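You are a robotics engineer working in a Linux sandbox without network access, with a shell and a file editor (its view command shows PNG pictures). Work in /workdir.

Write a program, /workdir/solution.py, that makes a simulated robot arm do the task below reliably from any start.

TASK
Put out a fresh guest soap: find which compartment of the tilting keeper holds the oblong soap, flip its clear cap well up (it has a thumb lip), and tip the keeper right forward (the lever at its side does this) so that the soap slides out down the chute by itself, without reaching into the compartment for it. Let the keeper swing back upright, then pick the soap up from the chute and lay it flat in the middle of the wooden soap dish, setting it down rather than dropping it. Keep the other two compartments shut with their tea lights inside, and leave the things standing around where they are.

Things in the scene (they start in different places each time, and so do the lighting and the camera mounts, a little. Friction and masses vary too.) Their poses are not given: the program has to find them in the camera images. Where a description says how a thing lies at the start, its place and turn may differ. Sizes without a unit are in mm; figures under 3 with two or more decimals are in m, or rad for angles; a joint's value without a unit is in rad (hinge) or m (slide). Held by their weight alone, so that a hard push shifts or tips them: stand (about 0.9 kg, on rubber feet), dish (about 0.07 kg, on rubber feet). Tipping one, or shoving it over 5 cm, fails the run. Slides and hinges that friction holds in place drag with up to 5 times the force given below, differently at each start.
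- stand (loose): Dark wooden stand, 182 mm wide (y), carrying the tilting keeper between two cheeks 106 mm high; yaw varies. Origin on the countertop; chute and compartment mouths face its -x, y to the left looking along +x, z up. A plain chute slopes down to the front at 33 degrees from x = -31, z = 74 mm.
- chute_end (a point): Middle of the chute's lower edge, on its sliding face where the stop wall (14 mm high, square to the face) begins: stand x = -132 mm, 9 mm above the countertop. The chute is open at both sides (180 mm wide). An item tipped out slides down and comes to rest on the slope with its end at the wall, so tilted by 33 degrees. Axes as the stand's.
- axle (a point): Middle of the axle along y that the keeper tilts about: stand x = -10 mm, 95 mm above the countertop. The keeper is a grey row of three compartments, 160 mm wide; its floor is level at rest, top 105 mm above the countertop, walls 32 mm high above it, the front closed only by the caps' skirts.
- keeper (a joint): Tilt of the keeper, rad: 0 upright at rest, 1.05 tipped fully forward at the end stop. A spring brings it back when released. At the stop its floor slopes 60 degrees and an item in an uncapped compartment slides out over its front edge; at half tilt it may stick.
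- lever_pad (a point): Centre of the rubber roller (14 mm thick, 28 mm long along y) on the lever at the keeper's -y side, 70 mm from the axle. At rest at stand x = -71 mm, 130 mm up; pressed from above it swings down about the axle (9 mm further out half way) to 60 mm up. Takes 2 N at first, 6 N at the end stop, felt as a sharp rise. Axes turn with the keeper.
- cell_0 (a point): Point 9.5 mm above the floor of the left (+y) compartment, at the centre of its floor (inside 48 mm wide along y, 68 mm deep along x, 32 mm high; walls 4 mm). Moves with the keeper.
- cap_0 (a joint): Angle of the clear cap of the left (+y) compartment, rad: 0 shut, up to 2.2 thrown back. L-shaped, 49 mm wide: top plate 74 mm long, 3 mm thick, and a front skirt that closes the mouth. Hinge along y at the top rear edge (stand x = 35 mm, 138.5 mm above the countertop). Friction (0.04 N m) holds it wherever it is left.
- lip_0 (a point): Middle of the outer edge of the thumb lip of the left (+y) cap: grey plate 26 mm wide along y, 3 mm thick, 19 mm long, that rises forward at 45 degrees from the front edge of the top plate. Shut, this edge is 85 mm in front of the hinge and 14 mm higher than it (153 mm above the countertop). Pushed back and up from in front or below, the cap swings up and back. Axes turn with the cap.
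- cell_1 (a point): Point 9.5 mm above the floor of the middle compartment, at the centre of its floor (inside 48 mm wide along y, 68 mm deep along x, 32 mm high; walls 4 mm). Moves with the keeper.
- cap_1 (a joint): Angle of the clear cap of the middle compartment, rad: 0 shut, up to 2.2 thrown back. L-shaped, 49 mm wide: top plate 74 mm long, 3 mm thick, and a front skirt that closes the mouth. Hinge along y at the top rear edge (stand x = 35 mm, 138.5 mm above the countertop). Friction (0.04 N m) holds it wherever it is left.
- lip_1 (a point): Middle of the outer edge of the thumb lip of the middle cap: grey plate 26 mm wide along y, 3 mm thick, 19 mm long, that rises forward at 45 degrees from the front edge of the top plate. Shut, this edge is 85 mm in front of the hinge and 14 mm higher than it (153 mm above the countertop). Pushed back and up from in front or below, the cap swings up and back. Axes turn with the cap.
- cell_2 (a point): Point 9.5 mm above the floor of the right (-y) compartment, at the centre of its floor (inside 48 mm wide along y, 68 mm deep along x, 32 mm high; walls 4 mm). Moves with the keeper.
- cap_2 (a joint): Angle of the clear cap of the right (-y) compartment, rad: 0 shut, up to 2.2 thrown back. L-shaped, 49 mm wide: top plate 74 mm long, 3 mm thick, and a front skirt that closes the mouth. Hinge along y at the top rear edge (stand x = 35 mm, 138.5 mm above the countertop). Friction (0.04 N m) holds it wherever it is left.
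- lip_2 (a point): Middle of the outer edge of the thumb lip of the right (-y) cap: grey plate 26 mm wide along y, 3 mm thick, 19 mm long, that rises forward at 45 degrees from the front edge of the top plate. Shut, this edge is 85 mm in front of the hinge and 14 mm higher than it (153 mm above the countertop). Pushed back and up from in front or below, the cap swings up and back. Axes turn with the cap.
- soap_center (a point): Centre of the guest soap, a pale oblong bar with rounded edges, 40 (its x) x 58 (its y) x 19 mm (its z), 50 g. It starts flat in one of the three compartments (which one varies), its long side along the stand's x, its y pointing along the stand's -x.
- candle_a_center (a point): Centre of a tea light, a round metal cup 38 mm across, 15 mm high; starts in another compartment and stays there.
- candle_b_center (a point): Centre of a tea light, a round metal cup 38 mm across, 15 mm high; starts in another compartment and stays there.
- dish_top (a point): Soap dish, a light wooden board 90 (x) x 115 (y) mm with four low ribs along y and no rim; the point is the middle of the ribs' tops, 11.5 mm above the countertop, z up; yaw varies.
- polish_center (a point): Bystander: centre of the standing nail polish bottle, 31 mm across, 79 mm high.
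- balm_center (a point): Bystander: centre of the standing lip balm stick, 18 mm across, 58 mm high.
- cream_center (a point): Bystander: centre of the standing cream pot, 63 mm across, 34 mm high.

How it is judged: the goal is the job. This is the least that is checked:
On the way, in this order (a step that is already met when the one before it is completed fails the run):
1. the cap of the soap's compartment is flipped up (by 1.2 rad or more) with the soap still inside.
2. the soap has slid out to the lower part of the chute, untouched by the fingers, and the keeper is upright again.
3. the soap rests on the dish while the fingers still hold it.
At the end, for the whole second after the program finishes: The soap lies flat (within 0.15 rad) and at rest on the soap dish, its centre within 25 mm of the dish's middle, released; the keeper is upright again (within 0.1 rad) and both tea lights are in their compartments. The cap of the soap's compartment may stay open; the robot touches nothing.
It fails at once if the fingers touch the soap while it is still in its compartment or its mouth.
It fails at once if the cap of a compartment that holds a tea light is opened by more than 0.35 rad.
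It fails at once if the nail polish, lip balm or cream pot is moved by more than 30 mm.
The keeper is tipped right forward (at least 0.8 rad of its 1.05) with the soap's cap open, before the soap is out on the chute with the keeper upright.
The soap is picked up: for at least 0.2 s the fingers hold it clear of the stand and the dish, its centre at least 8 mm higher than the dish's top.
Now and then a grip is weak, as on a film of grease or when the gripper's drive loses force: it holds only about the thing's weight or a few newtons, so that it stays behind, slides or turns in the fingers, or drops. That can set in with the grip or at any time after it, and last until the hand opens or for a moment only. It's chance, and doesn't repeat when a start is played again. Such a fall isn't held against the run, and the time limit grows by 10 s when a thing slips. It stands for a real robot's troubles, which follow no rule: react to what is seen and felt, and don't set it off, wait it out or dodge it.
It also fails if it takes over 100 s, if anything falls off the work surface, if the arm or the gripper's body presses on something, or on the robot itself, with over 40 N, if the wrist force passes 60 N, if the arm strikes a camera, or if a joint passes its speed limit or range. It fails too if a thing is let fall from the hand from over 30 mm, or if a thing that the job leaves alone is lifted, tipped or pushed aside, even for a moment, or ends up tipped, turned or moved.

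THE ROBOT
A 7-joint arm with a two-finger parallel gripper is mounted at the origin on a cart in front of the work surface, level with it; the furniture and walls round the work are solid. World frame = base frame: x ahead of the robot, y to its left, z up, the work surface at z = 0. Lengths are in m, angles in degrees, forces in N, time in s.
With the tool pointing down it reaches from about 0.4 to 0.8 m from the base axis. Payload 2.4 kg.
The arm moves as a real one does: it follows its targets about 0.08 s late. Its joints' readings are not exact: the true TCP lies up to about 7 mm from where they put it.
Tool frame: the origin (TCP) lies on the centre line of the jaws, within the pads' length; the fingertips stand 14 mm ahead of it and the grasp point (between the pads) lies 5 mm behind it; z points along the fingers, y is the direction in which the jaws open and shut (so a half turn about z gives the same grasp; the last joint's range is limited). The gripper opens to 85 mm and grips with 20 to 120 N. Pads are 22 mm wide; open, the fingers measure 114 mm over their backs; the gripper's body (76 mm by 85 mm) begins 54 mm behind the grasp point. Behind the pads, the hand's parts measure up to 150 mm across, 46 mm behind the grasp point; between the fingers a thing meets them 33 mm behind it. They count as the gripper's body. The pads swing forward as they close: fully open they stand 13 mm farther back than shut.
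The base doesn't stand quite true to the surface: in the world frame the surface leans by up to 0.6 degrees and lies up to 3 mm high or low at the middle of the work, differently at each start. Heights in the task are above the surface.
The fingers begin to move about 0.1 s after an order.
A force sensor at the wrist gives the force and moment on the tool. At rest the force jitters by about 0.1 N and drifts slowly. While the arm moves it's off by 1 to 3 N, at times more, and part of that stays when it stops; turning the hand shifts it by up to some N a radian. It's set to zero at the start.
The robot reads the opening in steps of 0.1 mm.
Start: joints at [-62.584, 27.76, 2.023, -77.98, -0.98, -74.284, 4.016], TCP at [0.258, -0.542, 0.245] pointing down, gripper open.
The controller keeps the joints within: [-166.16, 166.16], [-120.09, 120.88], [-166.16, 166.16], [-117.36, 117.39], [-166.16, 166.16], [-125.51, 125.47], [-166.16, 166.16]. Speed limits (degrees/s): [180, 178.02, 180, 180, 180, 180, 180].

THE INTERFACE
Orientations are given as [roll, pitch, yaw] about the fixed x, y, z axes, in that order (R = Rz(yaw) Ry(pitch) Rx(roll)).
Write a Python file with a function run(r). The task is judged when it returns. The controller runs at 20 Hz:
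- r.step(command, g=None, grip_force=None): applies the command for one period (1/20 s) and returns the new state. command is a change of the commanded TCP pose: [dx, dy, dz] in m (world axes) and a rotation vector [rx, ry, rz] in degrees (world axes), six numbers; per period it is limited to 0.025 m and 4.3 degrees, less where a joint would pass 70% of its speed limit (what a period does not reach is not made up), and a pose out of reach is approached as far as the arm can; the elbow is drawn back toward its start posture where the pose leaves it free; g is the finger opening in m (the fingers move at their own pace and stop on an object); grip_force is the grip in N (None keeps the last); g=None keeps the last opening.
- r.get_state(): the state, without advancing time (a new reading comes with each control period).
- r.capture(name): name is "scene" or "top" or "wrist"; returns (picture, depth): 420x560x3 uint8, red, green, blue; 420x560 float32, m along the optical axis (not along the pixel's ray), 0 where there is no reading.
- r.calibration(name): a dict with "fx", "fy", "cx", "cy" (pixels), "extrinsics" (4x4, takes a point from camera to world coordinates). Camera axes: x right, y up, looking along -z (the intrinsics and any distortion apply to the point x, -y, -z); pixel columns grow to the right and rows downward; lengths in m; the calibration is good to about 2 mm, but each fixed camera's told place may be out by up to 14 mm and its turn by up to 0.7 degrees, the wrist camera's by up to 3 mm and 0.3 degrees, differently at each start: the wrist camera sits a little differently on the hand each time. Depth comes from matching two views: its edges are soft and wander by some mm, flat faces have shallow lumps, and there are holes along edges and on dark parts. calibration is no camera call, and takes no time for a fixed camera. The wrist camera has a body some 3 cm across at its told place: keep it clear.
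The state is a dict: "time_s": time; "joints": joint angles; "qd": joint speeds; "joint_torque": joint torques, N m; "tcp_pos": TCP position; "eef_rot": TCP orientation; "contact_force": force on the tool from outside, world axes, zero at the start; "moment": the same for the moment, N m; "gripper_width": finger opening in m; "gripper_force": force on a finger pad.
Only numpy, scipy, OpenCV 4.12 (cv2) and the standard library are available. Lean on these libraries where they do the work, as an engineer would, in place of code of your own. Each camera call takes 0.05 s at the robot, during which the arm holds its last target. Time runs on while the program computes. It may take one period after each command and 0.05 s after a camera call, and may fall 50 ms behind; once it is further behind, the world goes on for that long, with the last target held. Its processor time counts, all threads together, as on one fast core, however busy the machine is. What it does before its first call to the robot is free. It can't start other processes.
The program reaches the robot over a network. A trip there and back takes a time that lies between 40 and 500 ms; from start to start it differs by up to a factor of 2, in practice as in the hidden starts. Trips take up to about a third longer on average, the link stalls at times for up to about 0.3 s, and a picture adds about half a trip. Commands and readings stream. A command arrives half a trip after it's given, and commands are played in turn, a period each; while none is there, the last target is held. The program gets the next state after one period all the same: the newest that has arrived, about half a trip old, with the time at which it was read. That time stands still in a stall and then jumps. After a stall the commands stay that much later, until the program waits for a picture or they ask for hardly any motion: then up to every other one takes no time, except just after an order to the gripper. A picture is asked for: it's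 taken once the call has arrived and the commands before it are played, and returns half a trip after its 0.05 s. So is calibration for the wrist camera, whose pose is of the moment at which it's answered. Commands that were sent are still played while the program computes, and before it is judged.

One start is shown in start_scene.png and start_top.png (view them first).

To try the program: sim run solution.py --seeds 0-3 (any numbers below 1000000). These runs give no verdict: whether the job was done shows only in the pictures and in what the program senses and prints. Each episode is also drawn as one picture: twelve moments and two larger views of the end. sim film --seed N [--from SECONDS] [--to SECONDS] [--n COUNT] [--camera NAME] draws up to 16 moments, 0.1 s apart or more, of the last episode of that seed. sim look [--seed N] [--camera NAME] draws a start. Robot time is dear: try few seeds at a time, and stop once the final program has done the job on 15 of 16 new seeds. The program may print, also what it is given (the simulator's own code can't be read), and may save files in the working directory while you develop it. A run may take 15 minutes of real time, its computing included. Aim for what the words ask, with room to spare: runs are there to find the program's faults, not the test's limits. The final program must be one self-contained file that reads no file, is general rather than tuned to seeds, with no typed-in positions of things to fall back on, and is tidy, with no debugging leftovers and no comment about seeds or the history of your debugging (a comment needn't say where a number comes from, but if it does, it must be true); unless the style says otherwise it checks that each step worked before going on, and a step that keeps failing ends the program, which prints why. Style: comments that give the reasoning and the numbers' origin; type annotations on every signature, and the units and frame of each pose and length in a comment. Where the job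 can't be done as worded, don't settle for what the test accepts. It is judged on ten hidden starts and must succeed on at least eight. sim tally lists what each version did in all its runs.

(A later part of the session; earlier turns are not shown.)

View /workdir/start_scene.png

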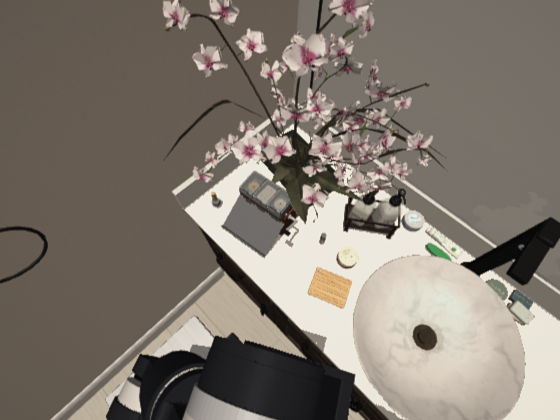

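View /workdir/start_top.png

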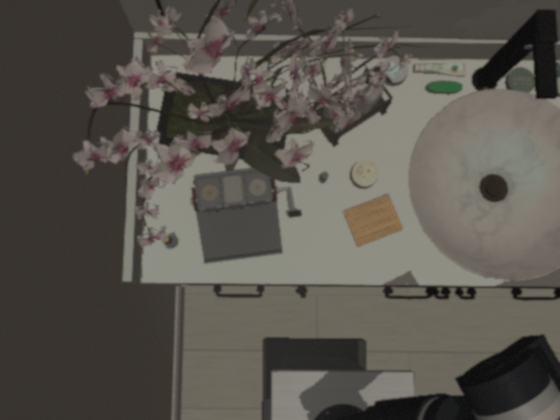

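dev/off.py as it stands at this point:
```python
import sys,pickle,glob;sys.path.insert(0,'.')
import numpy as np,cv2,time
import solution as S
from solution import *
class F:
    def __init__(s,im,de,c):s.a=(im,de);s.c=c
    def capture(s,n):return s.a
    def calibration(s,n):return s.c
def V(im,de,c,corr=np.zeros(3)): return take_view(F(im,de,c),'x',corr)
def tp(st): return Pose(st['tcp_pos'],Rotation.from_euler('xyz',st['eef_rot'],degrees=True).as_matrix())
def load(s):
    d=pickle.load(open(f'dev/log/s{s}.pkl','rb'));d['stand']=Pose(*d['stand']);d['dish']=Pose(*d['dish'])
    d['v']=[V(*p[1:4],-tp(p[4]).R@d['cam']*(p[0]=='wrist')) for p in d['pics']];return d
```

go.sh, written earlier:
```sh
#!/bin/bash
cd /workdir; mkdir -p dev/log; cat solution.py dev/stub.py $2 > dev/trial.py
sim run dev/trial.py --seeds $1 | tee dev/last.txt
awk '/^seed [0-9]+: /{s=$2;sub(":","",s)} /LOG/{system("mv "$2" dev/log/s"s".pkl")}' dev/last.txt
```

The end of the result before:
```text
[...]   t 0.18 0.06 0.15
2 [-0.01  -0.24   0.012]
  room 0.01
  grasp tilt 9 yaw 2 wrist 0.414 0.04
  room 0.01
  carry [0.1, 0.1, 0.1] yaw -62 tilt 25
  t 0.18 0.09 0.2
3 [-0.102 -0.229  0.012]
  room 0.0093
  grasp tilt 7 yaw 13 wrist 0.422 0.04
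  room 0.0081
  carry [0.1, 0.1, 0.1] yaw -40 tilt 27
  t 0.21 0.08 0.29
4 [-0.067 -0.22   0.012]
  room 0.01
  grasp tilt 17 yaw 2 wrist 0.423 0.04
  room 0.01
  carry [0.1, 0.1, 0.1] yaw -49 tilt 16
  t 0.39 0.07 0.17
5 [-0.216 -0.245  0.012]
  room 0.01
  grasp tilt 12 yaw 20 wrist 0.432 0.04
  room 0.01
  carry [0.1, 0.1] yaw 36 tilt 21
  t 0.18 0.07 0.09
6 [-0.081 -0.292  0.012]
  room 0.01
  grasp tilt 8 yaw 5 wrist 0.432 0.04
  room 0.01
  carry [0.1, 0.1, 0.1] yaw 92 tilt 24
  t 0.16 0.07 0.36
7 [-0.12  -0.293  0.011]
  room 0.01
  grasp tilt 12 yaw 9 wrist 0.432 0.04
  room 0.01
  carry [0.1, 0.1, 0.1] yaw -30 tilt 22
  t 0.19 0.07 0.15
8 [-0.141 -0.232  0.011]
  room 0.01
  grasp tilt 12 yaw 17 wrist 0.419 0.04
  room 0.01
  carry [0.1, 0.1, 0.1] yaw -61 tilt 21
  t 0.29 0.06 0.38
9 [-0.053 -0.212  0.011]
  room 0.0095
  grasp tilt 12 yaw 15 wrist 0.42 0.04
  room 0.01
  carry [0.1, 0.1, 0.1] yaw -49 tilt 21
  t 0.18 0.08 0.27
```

```bash
cd /workdir; cat > dev/drop.py <<'E'

_step=Arm.step
def _s(self,target,opening=None):
    if not hasattr(self,'n'): self.n=0;self.k=None
    if self.holding and self.k is None:
        if not hasattr(self,'y'): self.y=[.11,.075,.04,None][int(self.camera_error[0]*1e7)%4];self.p0=target.p
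        d=np.linalg.norm((target.p-self.p0)[:2])
        if (self.y and d>self.y*1.6-.04) or (not self.y and d>.15 and target.p[2]<.075): self.k=0;print("  DROP at",target.p.round(3),round(d,3))
    if self.k is not None and self.k<7:
        opening=.055 if self.k<6 else 0.0;self.k+=1
    _step(self,target,opening)
Arm.step=_s
E
dev/go.sh 10-15 dev/drop.py | grep -v -E "LOG|lip lean|roller|stand moved"
```

```text
seed 10: ran (65.28 s, 0.28 s of it while the program computed)
  peaks (forces smoothed over 0.04 s; joint_speed as a share of its limit): {'wrist_N': 16.07, 'joint_speed': 0.4}
  printed:
      6.8 s  stand at [ 0.537  0.225 -0.001], yaw 5; dish at [0.422 0.004 0.011]
      6.8 s  evidence for soap, left to right: [ 0.74 -0.56 -0.41]
     16.1 s  the left cap stands at 96 degrees
     24.4 s  the lever takes 6.8 N; its end stop was felt 0.004300000000000001
      blob 713 0.03 0.067 0.67 0.41
      blob 2045 0.038 0.059 1.0 1.0
     30.5 s  the soap is out, at stand [-0.112  0.055  0.033]
      room 0.01
      grasp tilt 17 yaw 10 wrist 0.427 0.04
      joints [  60.   32.  -20. -117.   -3.  -20.   37.] [ 0.0001 -0.0004  0.0011]
      width 0.039416 [-4.2 -1.7  8.7] 25.805407762527466
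      in hand 7465 1.0 [0.0002 0.     0.0019] [-0.  -0.1 -0. ]
      room 0.01
      carry [0.1, 0.1] yaw 14 tilt 15
      DROP at [0.424 0.004 0.072] 0.266
     40.6 s  the soap slipped: the fingers have closed on nothing
      blob 2282 0.036 0.054 1.0 1.0
     43.3 s  the soap lies 7 mm from the dish's middle, 0 degrees from flat [-0.0011  0.0071  0.0106]
      room 0.0087
      grasp tilt 1 yaw 13 wrist 0.43 0.04
      joints [  14.   29.  -12. -116.   11.  -36.  -19.] [ 0.     -0.0003  0.0011]
      width 0.039416 [-0.8  0.2 10.4] 27.1502485871315
      in hand 8394 1.0 [-0.0001  0.      0.0019] [ 0.  -0.3  0. ]
      room 0.01
      carry [0.1, 0.1] yaw 86 tilt 1
      in hand 8391 1.0 [-0.0001  0.     -0.    ] [-0.   0.1 -0. ]
      contact True [-0.6  0.3 12.3] 0.039416 [ 0.      0.     -0.0013]
      blob 2271 0.037 0.054 1.0 1.0
     63.7 s  the soap lies 1 mm from the dish's middle, 0 degrees from flat [ 0.0006 -0.0005  0.0097]
     63.7 s  done
seed 11: ran (42.05 s, 0.33 s of it while the program computed)
  peaks (forces smoothed over 0.04 s; joint_speed as a share of its limit): {'wrist_N': 13.18, 'joint_speed': 0.63}
  printed:
      6.4 s  stand at [ 0.51   0.253 -0.006], yaw 16; dish at [ 0.454 -0.043  0.007]
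      6.4 s  evidence for soap, left to right: [-0.33  0.72 -0.16]
     15.4 s  the middle cap stands at 96 degrees
     24.7 s  the lever takes 6.7 N; its end stop was felt 0.0041
      blob 1967 0.037 0.059 1.0 1.0
     30.6 s  the soap is out, at stand [-0.112  0.002  0.033]
      room 0.0099
      grasp tilt 10 yaw 20 wrist 0.418 0.04
      joints [  54.   30.  -20. -117.    9.  -27.   10.] [-0.0001 -0.0001  0.0011]
      width 0.03952 [-4.3 -0.3 11. ] 24.883015303712455
      in hand 6728 1.0 [0.0003 0.     0.0009] [-0.  -0.8 -0. ]
      room 0.01
      carry [0.1, 0.1, 0.1] yaw -36 tilt 23
      DROP at [0.423 0.137 0.1  ] 0.089
     38.1 s  the soap slipped: the fingers have closed on nothing
      blob 2272 0.04 0.055 0.99 1.0
     40.5 s  the soap lies 154 mm from the dish's middle, 0 degrees from flat [-0.0567 -0.1428 -0.0019]
      room None
    Stopped: the soap lies where the hand cannot get round it
seed 12: ran (63.86 s, 0.33 s of it while the program computed)
  peaks (forces smoothed over 0.04 s; joint_speed as a share of its limit): {'wrist_N': 14.75, 'joint_speed': 0.54}
  printed:
      6.3 s  stand at [0.53  0.276 0.001], yaw 14; dish at [ 0.47  -0.029  0.015]
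      6.3 s  evidence for soap, left to right: [-0.18  0.8  -0.61]
     15.1 s  the middle cap stands at 96 degrees
     25.1 s  the lever takes 4.8 N; its end stop was felt 0.007899999999999999
      blob 1969 0.037 0.058 1.0 1.0
     30.9 s  the soap is out, at stand [-0.112  0.004  0.033]
      room 0.01
      grasp tilt 16 yaw 19 wrist 0.421 0.04
      joints [  57.   30.  -20. -117.    4.  -21.   18.] [ 0.0001 -0.0004  0.0014]
      width 0.039312 [-4.6 -1.1  9.3] 25.536561012268066
      in hand 7291 1.0 [0.0003 0.     0.002 ] [-0.  -0.4  0. ]
      room 0.01
      carry [0.1, 0.1, 0.1] yaw -40 tilt 18
      DROP at [ 0.472 -0.031  0.072] 0.288
     41.4 s  the soap slipped: the fingers have closed on nothing
      blob 2278 0.036 0.054 1.0 1.0
     44.2 s  the soap lies 4 mm from the dish's middle, 0 degrees from flat [-0.0003 -0.0039  0.0101]
      room 0.0083
      grasp tilt 0 yaw -42 wrist 0.475 0.04
      joints [   5.   31.   -7. -110.    6.  -39.   37.] [ 0.     -0.0004  0.0012]
      width 0.039312 [-0.8  0.4 10.4] 26.680269241333008
      in hand 8069 1.0 [-0.0004  0.      0.0053] [0.  0.4 0. ]
      room 0.01
      carry [0.1, 0.1] yaw -40 tilt 0
      in hand 8072 1.0 [ 0.0001  0.     -0.    ] [0.  0.1 0. ]
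      contact True [-2.1  0.6  8.7] 0.039104 [ 0.      0.     -0.0016]
      blob 2248 0.036 0.054 1.0 1.0
     62.3 s  the soap lies 1 mm from the dish's middle, 0 degrees from flat [-0.0011  0.0001  0.0095]
     62.3 s  done
seed 13: ran (48.83 s, 0.69 s of it while the program computed)
  peaks (forces smoothed over 0.04 s; joint_speed as a share of its limit): {'wrist_N': 18.36, 'joint_speed': 0.48}
  printed:
      7.5 s  stand at [0.529 0.194 0.001], yaw 11; dish at [ 0.486 -0.071  0.012]
      7.5 s  evidence for soap, left to right: [-0.6  -0.83  0.67]
     17.0 s  the right cap stands at 96 degrees
     29.6 s  the lever takes 4.8 N; its end stop was felt 0.01
      blob 1950 0.036 0.059 1.0 1.0
     36.1 s  the soap is out, at stand [-0.111 -0.048  0.033]
      room 0.01
      grasp tilt 9 yaw 16 wrist 0.406 0.04
      joints [  43.   30.  -25. -117.   18.  -28.   -9.] [ 0.0001 -0.0004  0.0009]
      width 0.039416 [-3.7 -0.3 10.1] 25.10982871055603
      in hand 6672 1.0 [-0.0001  0.      0.0023] [-0.  0.  0.]
      room 0.01
      carry [0.1, 0.1, 0.1] yaw 108 tilt 24
      DROP at [0.431 0.093 0.1  ] 0.03
     44.2 s  the soap slipped: the fingers have closed on nothing
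      blob 2152 0.038 0.054 0.98 1.0
     47.0 s  the soap lies 100 mm from the dish's middle, 1 degrees from flat [-0.037   0.0925 -0.0026]
      room None
    Stopped: the soap lies where the hand cannot get round it
seed 14: ran (62.47 s, 0.59 s of it while the program computed)
  peaks (forces smoothed over 0.04 s; joint_speed as a share of its limit): {'wrist_N': 12.4, 'joint_speed': 0.71}
  printed:
      resync [ 0.0034 -0.0077  0.0006] [ 0.  -0.2  0.1] [  57.    2.  -25. -117.   -9.  -48.   37.]
      7.9 s  stand at [ 0.516  0.185 -0.001], yaw 1; dish at [ 0.491 -0.028  0.012]
      7.9 s  evidence for soap, left to right: [ 0.72 -0.49 -0.32]
     16.8 s  the left cap stands at 96 degrees
     25.5 s  the lever takes 6.5 N; its end stop was felt 0.0054
      blob 2005 0.037 0.058 1.0 1.0
     31.2 s  the soap is out, at stand [-0.112  0.051  0.033]
      room 0.01
      grasp tilt 9 yaw -3 wrist 0.425 0.04
      joints [  54.   30.  -20. -115.   12.  -28.   29.] [-0.0005  0.0007  0.0002]
      width 0.039312 [-4.3 -0.5 11.7] 27.09988832473755
      in hand 6747 1.0 [0.0005 0.     0.0008] [ 0.  -0.1 -0. ]
      room 0.01
      carry [0.1, 0.1, 0.1] yaw -34 tilt 24
      DROP at [0.401 0.204 0.1  ] 0.028
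     38.3 s  the soap slipped: the fingers have closed on nothing
      blob 1977 0.04 0.058 0.99 1.0
     40.9 s  the soap lies 234 mm from the dish's middle, 33 degrees from flat [ 0.0799 -0.2198  0.021 ]
      room 0.0095
      grasp tilt 6 yaw 1 wrist 0.423 0.04
      joints [  46.   28.  -18. -116.   10.  -32.   21.] [-0.0006  0.0007 -0.0003]
      width 0.039312 [-3.   0.2 10.4] 25.966441333293915
      in hand 6330 1.0 [0.0002 0.     0.0019] [ 0.   0.2 -0. ]
      room 0.009
      carry [0.1, 0.1, 0.1] yaw -34 tilt 27
      in hand 6360 1.0 [0.0001 0.     0.0001] [ 0.  0. -0.]
      contact True [-0.4 -0.2  5.2] 0.039312 [0.     0.     0.0004]
      blob 2236 0.036 0.054 1.0 1.0
     61.0 s  the soap lies 2 mm from the dish's middle, 0 degrees from flat [ 0.0009 -0.0015  0.01  ]
     61.0 s  done
seed 15: ran (9.77 s, 0.12 s of it while the program computed)
  peaks (forces smoothed over 0.04 s; joint_speed as a share of its limit): {'wrist_N': 1.84, 'joint_speed': 0.29}
  printed:
    Stopped: the chute measures 218 mm across, not 180
seed 10 drawn, picture: /workdir/pics/film_46_10.png
seed 11 drawn, picture: /workdir/pics/film_46_11.png
seed 12 drawn, picture: /workdir/pics/film_46_12.png
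seed 13 drawn, picture: /workdir/pics/film_46_13.png
seed 14 drawn, picture: /workdir/pics/film_46_14.png
seed 15 drawn, picture: /workdir/pics/film_46_15.png
6 run
```

```bash
cd /workdir; cat > dev/t8.py <<'E'
from off import *
o=[]
for s in (11,13,15):
    d=load(s);o.append(d['v'][-1].colour[...,::-1])
    if s!=15:
        sp=d['stand'].inverse()@find_soap(d['v'][-1],d['stand'],d['dish'],d['sur']);print(sp.p.round(3),sp.R.round(2))
cv2.imwrite('dev/a.png',np.hstack(o))
for s in (13,12,14):
    d=load(s);print(s)
    for st,c,g in d['log'][::4]:
        T=d['stand'].inverse()@tp(st);p=T.to_parent([0,0,.014])*1000
        if abs(p[1]+125)<3 and p[2]<150 and 12<st['time_s']<32 and (s==13 or p[2]<75): print(round(st['time_s'],2),p.round(1),(st['contact_force']@d['stand'].R).round(1),st['gripper_width'])
for s in (14,8):
    d=load(s);L=d['log'];k=[i for i,l in enumerate(L) if l[2]==0.0][1];print(s)
    for l in L[k-8:k+24:2]: print(round(l[0]['time_s'],2),d['stand'].to_local(l[0]['tcp_pos']).round(4),l[0]['contact_force'].round(1),l[0]['gripper_width'],round(l[0]['gripper_force'],1))
E
python3 dev/t8.py
```

View /workdir/dev/a.png

```text
  blob 2272 0.04 0.055 0.99 1.0
[-0.099 -0.118  0.009] [[ 0.4  -0.92 -0.  ]
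 [ 0.92  0.4  -0.  ]
 [ 0.01 -0.    1.  ]]
  blob 2152 0.038 0.054 0.98 1.0
[-0.091 -0.15   0.009] [[-0.31 -0.95 -0.  ]
 [ 0.95 -0.31  0.01]
 [-0.01  0.    1.  ]]
13
20.12 [ -67.  -123.6  147.4] [-0.1  0.1 -0.5] 0.004992
20.34 [ -66.3 -123.7  148.5] [ 0.3  0.2 -0. ] 0.004992
20.55 [ -66.5 -123.6  148.5] [ 0.3  0.1 -0.2] 0.004992
20.74 [ -66.5 -123.7  148.4] [ 0.4  0.1 -0.1] 0.004992
20.94 [ -66.5 -123.7  148.4] [ 0.5  0.1 -0.1] 0.004992
21.16 [ -66.5 -123.7  148.4] [ 0.5  0.1 -0.1] 0.004992
21.36 [ -66.5 -123.7  148.4] [ 0.3  0.1 -0.2] 0.004992
21.51 [ -66.5 -123.7  148.4] [ 0.4  0.1 -0.1] 0.004992
21.51 [ -66.5 -123.7  148.4] [ 0.4  0.1 -0.1] 0.004992
21.95 [ -66.5 -123.5  148.4] [0.3 0.1 0. ] 0.004992
22.17 [ -66.4 -123.6  147.7] [ 0.6  0.  -0.1] 0.004992
22.35 [ -66.4 -123.6  144.3] [0.3 0.2 0.1] 0.004992
22.54 [ -67.  -123.6  137.7] [ 0.6  0.4 -0.3] 0.004992
22.77 [ -72.8 -123.7  127.5] [-0.2  0.6  4.4] 0.004992
22.96 [ -76.8 -123.7  117.8] [-1.3  0.7  4.9] 0.004992
23.07 [ -78.7 -123.7  111.4] [-1.8  1.4  4.9] 0.004992
23.33 [ -79.9 -124.1   96.2] [-0.2  0.5  4.3] 0.004992
23.53 [ -79.3 -124.1   86. ] [-1.1  0.4  5.2] 0.004992
23.71 [ -78.1 -124.1   79. ] [-1.7  0.6  5.1] 0.004992
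23.97 [ -76.6 -124.1   73.1] [-2.3 -0.   4.7] 0.004992
24.17 [ -76.1 -124.    72.4] [-2.7 -0.7  4.6] 0.004992
24.36 [ -76.  -123.9   72.1] [-2.4 -1.1  4.5] 0.004992
24.54 [ -75.8 -123.8   72.4] [-2.6 -1.4  4.3] 0.004992
24.75 [ -75.7 -123.7   72.7] [-2.7 -1.5  4.3] 0.004992
24.94 [ -75.7 -123.6   72.7] [-2.9 -1.3  4.1] 0.004992
25.16 [ -75.6 -123.6   72.7] [-3.2 -1.4  4.5] 0.004992
25.32 [ -75.5 -123.6   72.4] [-3.3 -1.4  4.6] 0.004992
25.54 [ -75.3 -123.6   72. ] [-3.4 -1.4  4.5] 0.004992
25.76 [ -75.2 -123.6   71.7] [-3.6 -1.4  4.6] 0.004992
25.95 [ -75.  -123.6   71.4] [-3.7 -1.3  4.5] 0.004992
26.16 [ -74.8 -123.6   71.1] [-3.9 -1.1  4.4] 0.004992
26.35 [ -74.7 -123.6   70.8] [-4.3 -1.3  4.4] 0.004992
26.56 [ -74.5 -123.6   70.5] [-4.3 -1.2  4.4] 0.004992
26.77 [ -74.3 -123.6   70. ] [-4.6 -1.1  4.5] 0.004992
26.89 [ -74.2 -123.6   69.7] [-4.5 -0.9  4.4] 0.004992
27.15 [ -74.  -123.6   69.2] [-4.3 -0.8  4.5] 0.004992
27.34 [ -73.9 -123.6   68.8] [-4.2 -0.9  4.6] 0.004992
27.57 [ -73.7 -123.6   68.4] [-4.3 -0.9  4.6] 0.004992
27.76 [ -73.6 -123.6   68.1] [-4.4 -0.7  4.7] 0.004992
27.94 [ -73.5 -123.6   67.8] [-4.4 -0.8  4.5] 0.004992
28.13 [ -73.3 -123.6   67.4] [-4.5 -0.8  4.5] 0.004992
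28.36 [ -73.1 -123.6   67. ] [-4.6 -0.9  4.7] 0.004992
28.54 [ -73.  -123.6   66.7] [-4.6 -0.9  4.6] 0.004992
28.73 [ -72.8 -123.6   66.4] [-4.8 -1.1  4.5] 0.004992
28.93 [ -72.6 -123.6   66.1] [-4.6 -1.   4.6] 0.004992
29.16 [ -72.4 -123.6   65.7] [-4.7 -1.   4.4] 0.004992
29.37 [ -72.3 -123.6   65.3] [-4.6 -1.   4.3] 0.004992
29.57 [ -72.2 -123.6   65.1] [-5.3 -0.9  6.2] 0.004992
29.76 [ -72.1 -123.7   64.9] [-6.1 -0.6  8. ] 0.004992
29.95 [ -72.  -123.7   64.7] [-6.7 -0.5 10.2] 0.004992
30.15 [ -71.9 -123.7   64.6] [-7.5 -0.3 12. ] 0.004992
30.37 [ -71.9 -123.7   64.5] [-7.5 -0.2 13.6] 0.004992
30.54 [ -71.9 -123.7   64.4] [-7.8 -0.1 14.6] 0.004992
30.77 [ -71.9 -123.7   64.3] [-7.9 -0.  16.1] 0.004992
30.93 [ -71.9 -123.7   64.4] [-7.3 -0.3 14.1] 0.004992
31.17 [ -74.1 -123.7   68.9] [-3.1 -0.5  3.3] 0.004992
31.37 [ -76.9 -123.3   79.7] [-0.9 -0.   3.4] 0.004992
31.56 [ -79.2 -123.3   92.2] [ 1.8 -0.2  2.5] 0.004992
31.76 [ -79.1 -123.3  106.7] [0.8 0.  1.7] 0.004992
31.97 [ -75.4 -123.5  121.5] [0.6 0.8 1.2] 0.004992
12
20.41 [ -78.5 -125.4   73.6] [-2.8 -0.3  5.4] 0.004992
20.62 [ -77.8 -125.4   71.9] [-3.3 -0.7  4.9] 0.004992
20.81 [ -77.5 -125.3   71.3] [-3.2 -1.1  4.8] 0.004992
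21.02 [ -77.2 -125.1   71.8] [-3.  -0.7  4.5] 0.004992
21.21 [ -77.1 -125.    72. ] [-3.1 -0.9  4.6] 0.004992
21.43 [ -76.9 -125.    71.8] [-3.3 -0.7  4.9] 0.004992
21.61 [ -76.8 -125.    71.5] [-3.3 -0.9  4.9] 0.004992
21.82 [ -76.7 -125.    71.1] [-3.4 -0.8  5. ] 0.004992
22.02 [ -76.5 -125.    70.8] [-3.3 -0.7  5. ] 0.004992
22.22 [ -76.3 -125.    70.4] [-3.2 -0.5  5. ] 0.004992
22.42 [ -76.2 -125.    70.1] [-3.4 -0.5  4.9] 0.004992
22.62 [ -76.  -125.    69.7] [-3.4 -0.5  4.9] 0.004992
22.8 [ -75.9 -125.    69.4] [-3.5 -0.6  4.9] 0.004992
23.02 [ -75.8 -125.    69. ] [-3.4 -0.6  5.1] 0.004992
23.23 [ -75.6 -125.    68.7] [-3.5 -0.4  5. ] 0.004992
23.42 [ -75.4 -125.    68.4] [-3.4 -0.3  4.9] 0.004992
23.62 [ -75.2 -125.    68.1] [-3.6 -0.5  4.8] 0.004992
23.8 [ -75.1 -125.    67.9] [-3.7 -0.4  4.8] 0.004992
24.01 [ -74.8 -125.    67.7] [-3.6 -0.4  5. ] 0.004992
24.22 [ -74.6 -125.    67.3] [-3.7 -0.1  5. ] 0.004992
24.42 [ -74.4 -125.    66.8] [-3.3 -0.3  5.2] 0.004992
24.6 [ -74.3 -125.    66.4] [-3.  -0.3  5.4] 0.004992
24.82 [ -74.1 -125.    66. ] [-3.  -0.1  5.5] 0.004992
25.02 [ -73.9 -125.    65.7] [-3.3 -0.1  6.4] 0.004992
25.23 [ -73.8 -125.    65.5] [-4.5  0.1  8.4] 0.004992
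25.42 [ -73.8 -125.    65.4] [-4.4  0.2 10.3] 0.004992
25.62 [ -73.8 -125.    65.3] [-4.6  0.3 12. ] 0.004992
25.82 [ -73.7 -125.1   65.2] [-5.   0.4 13.4] 0.004992
26.02 [ -73.8 -125.1   65.2] [-4.6  0.4 12.5] 0.004992
26.2 [ -74.8 -125.    67.4] [-1.1  0.5  4.7] 0.004992
14
22.24 [ -76.7 -123.3   71.6] [1.1 1.8 6.4] 0.004992
22.45 [ -76.4 -123.3   70.9] [1.4 1.5 6.4] 0.004992
22.64 [ -76.4 -123.3   70.9] [1.4 1.6 6.4] 0.004992
22.82 [ -76.4 -123.3   70.9] [1.4 1.7 6.5] 0.004992
23.05 [ -76.4 -123.3   70.9] [1.3 1.7 6.4] 0.004992
23.24 [ -76.3 -123.3   70.6] [1.3 1.4 6.3] 0.004992
23.45 [ -76.2 -123.3   70.2] [1.4 1.6 6.6] 0.004992
23.64 [ -76.  -123.3   69.9] [1.8 1.7 6.6] 0.004992
23.84 [ -75.9 -123.3   69.5] [1.8 1.8 6.9] 0.004992
24.04 [ -75.8 -123.3   69.1] [2.  1.8 6.9] 0.004992
24.22 [ -75.6 -123.3   68.8] [2.1 2.  7. ] 0.004992
24.45 [ -75.5 -123.3   68.4] [2.5 2.  7.2] 0.004992
24.65 [ -75.3 -123.3   68. ] [2.8 2.  7.4] 0.004992
24.84 [ -75.2 -123.3   67.6] [3.  2.2 7.6] 0.004992
25.04 [ -75.  -123.3   67.3] [2.7 2.1 7.6] 0.004992
25.24 [ -74.9 -123.3   67. ] [2.5 2.1 7.5] 0.004992
25.44 [ -74.7 -123.3   66.6] [2.7 2.  7.5] 0.004992
25.64 [ -74.6 -123.3   66.4] [ 1.7  2.3 10.1] 0.004992
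25.84 [ -74.6 -123.3   66.3] [ 1.   2.3 11.5] 0.004992
26.04 [ -74.6 -123.3   66.3] [ 1.2  2.3 11.4] 0.004992
26.24 [ -74.6 -123.3   66.3] [ 1.1  2.4 11.5] 0.004992
26.44 [ -74.6 -123.3   66.3] [ 1.2  2.2 11.5] 0.004992
26.62 [ -75.  -123.2   67.5] [ 1.7 -0.6  5.7] 0.004992
14
34.08 [-0.1147  0.0513  0.05  ] [0.3 0.1 0.2] 0.061984 0.0
34.19 [-0.1147  0.0513  0.0471] [ 0.3  0.  -0.1] 0.061984 0.0
34.27 [-0.1147  0.0513  0.0452] [ 0.   0.3 -0.1] 0.061984 0.0
34.33 [-0.1148  0.0513  0.0442] [ 0.1  0.2 -0.1] 0.061984 0.0
34.48 [-0.1148  0.0513  0.0424] [0.5 0.1 0.2] 0.061984 0.0
34.59 [-0.1147  0.0513  0.0423] [0.3 0.1 0.2] 0.061984 0.0
34.67 [-0.1147  0.0513  0.0423] [0.3 0.1 0.1] 0.061984 0.0
34.78 [-0.1147  0.0513  0.0423] [ 0.3 -0.  -0.1] 0.057303999999999994 0.0
34.87 [-0.1147  0.0513  0.0423] [ 0.2  0.1 -0. ] 0.045135999999999996 0.0
34.97 [-0.1148  0.0513  0.0424] [-4.5 -0.6 11.7] 0.039312 27.1
35.08 [-0.1148  0.0513  0.0424] [-4.3 -0.5 11.7] 0.039312 27.1
35.18 [-0.1148  0.0513  0.0424] [-4.2 -0.5 11.5] 0.039312 27.1
35.29 [-0.1148  0.0513  0.0424] [-4.4 -0.6 11.6] 0.039312 27.1
35.39 [-0.1148  0.0513  0.0424] [-2.6 -0.5  8.4] 0.039312 26.8
35.48 [-0.1154  0.0513  0.0435] [ 1.8  0.2 -0.7] 0.039312 25.7
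35.58 [-0.1166  0.0504  0.049 ] [ 0.   0.1 -0.8] 0.039312 25.7
8
36.9 [-0.1143 -0.0032  0.0544] [1.4 0.2 0.1] 0.061984 0.0
37.01 [-0.1144 -0.0033  0.0495] [ 1.5 -0.2  0.3] 0.061984 0.0
37.1 [-0.1147 -0.0034  0.0459] [ 1.5 -0.1  0.1] 0.061984 0.0
37.2 [-0.1147 -0.0034  0.0435] [ 1.7 -0.1  0.2] 0.061984 0.0
37.3 [-0.1147 -0.0034  0.0429] [1.5 0.  0.1] 0.061984 0.0
37.4 [-0.1147 -0.0034  0.0429] [ 1.6  0.1 -0. ] 0.061984 0.0
37.49 [-0.1147 -0.0034  0.0429] [ 1.5  0.1 -0.1] 0.061984 0.0
37.59 [-0.1147 -0.0034  0.0429] [ 1.6 -0.1  0. ] 0.061984 0.0
37.7 [-0.1147 -0.0034  0.0429] [ 1.5  0.1 -0. ] 0.061984 0.0
37.81 [-0.1147 -0.0034  0.0429] [ 1.6  0.  -0. ] 0.047631999999999994 0.0
37.88 [-0.1147 -0.0034  0.043 ] [-2.5 -1.   8.8] 0.039312 25.4
37.99 [-0.1147 -0.0034  0.0431] [-0.1  0.4  2.1] 0.039312 24.9
38.08 [-0.1147 -0.0034  0.0431] [-0.   0.4  2.1] 0.039312 24.9
38.2 [-0.1147 -0.0034  0.0431] [-0.   0.4  2. ] 0.039312 24.9
38.31 [-0.1147 -0.0034  0.0431] [-0.1  0.5  2.1] 0.039312 24.9
38.4 [-0.1147 -0.0034  0.0431] [-0.1  0.4  2.1] 0.039312 24.9
```

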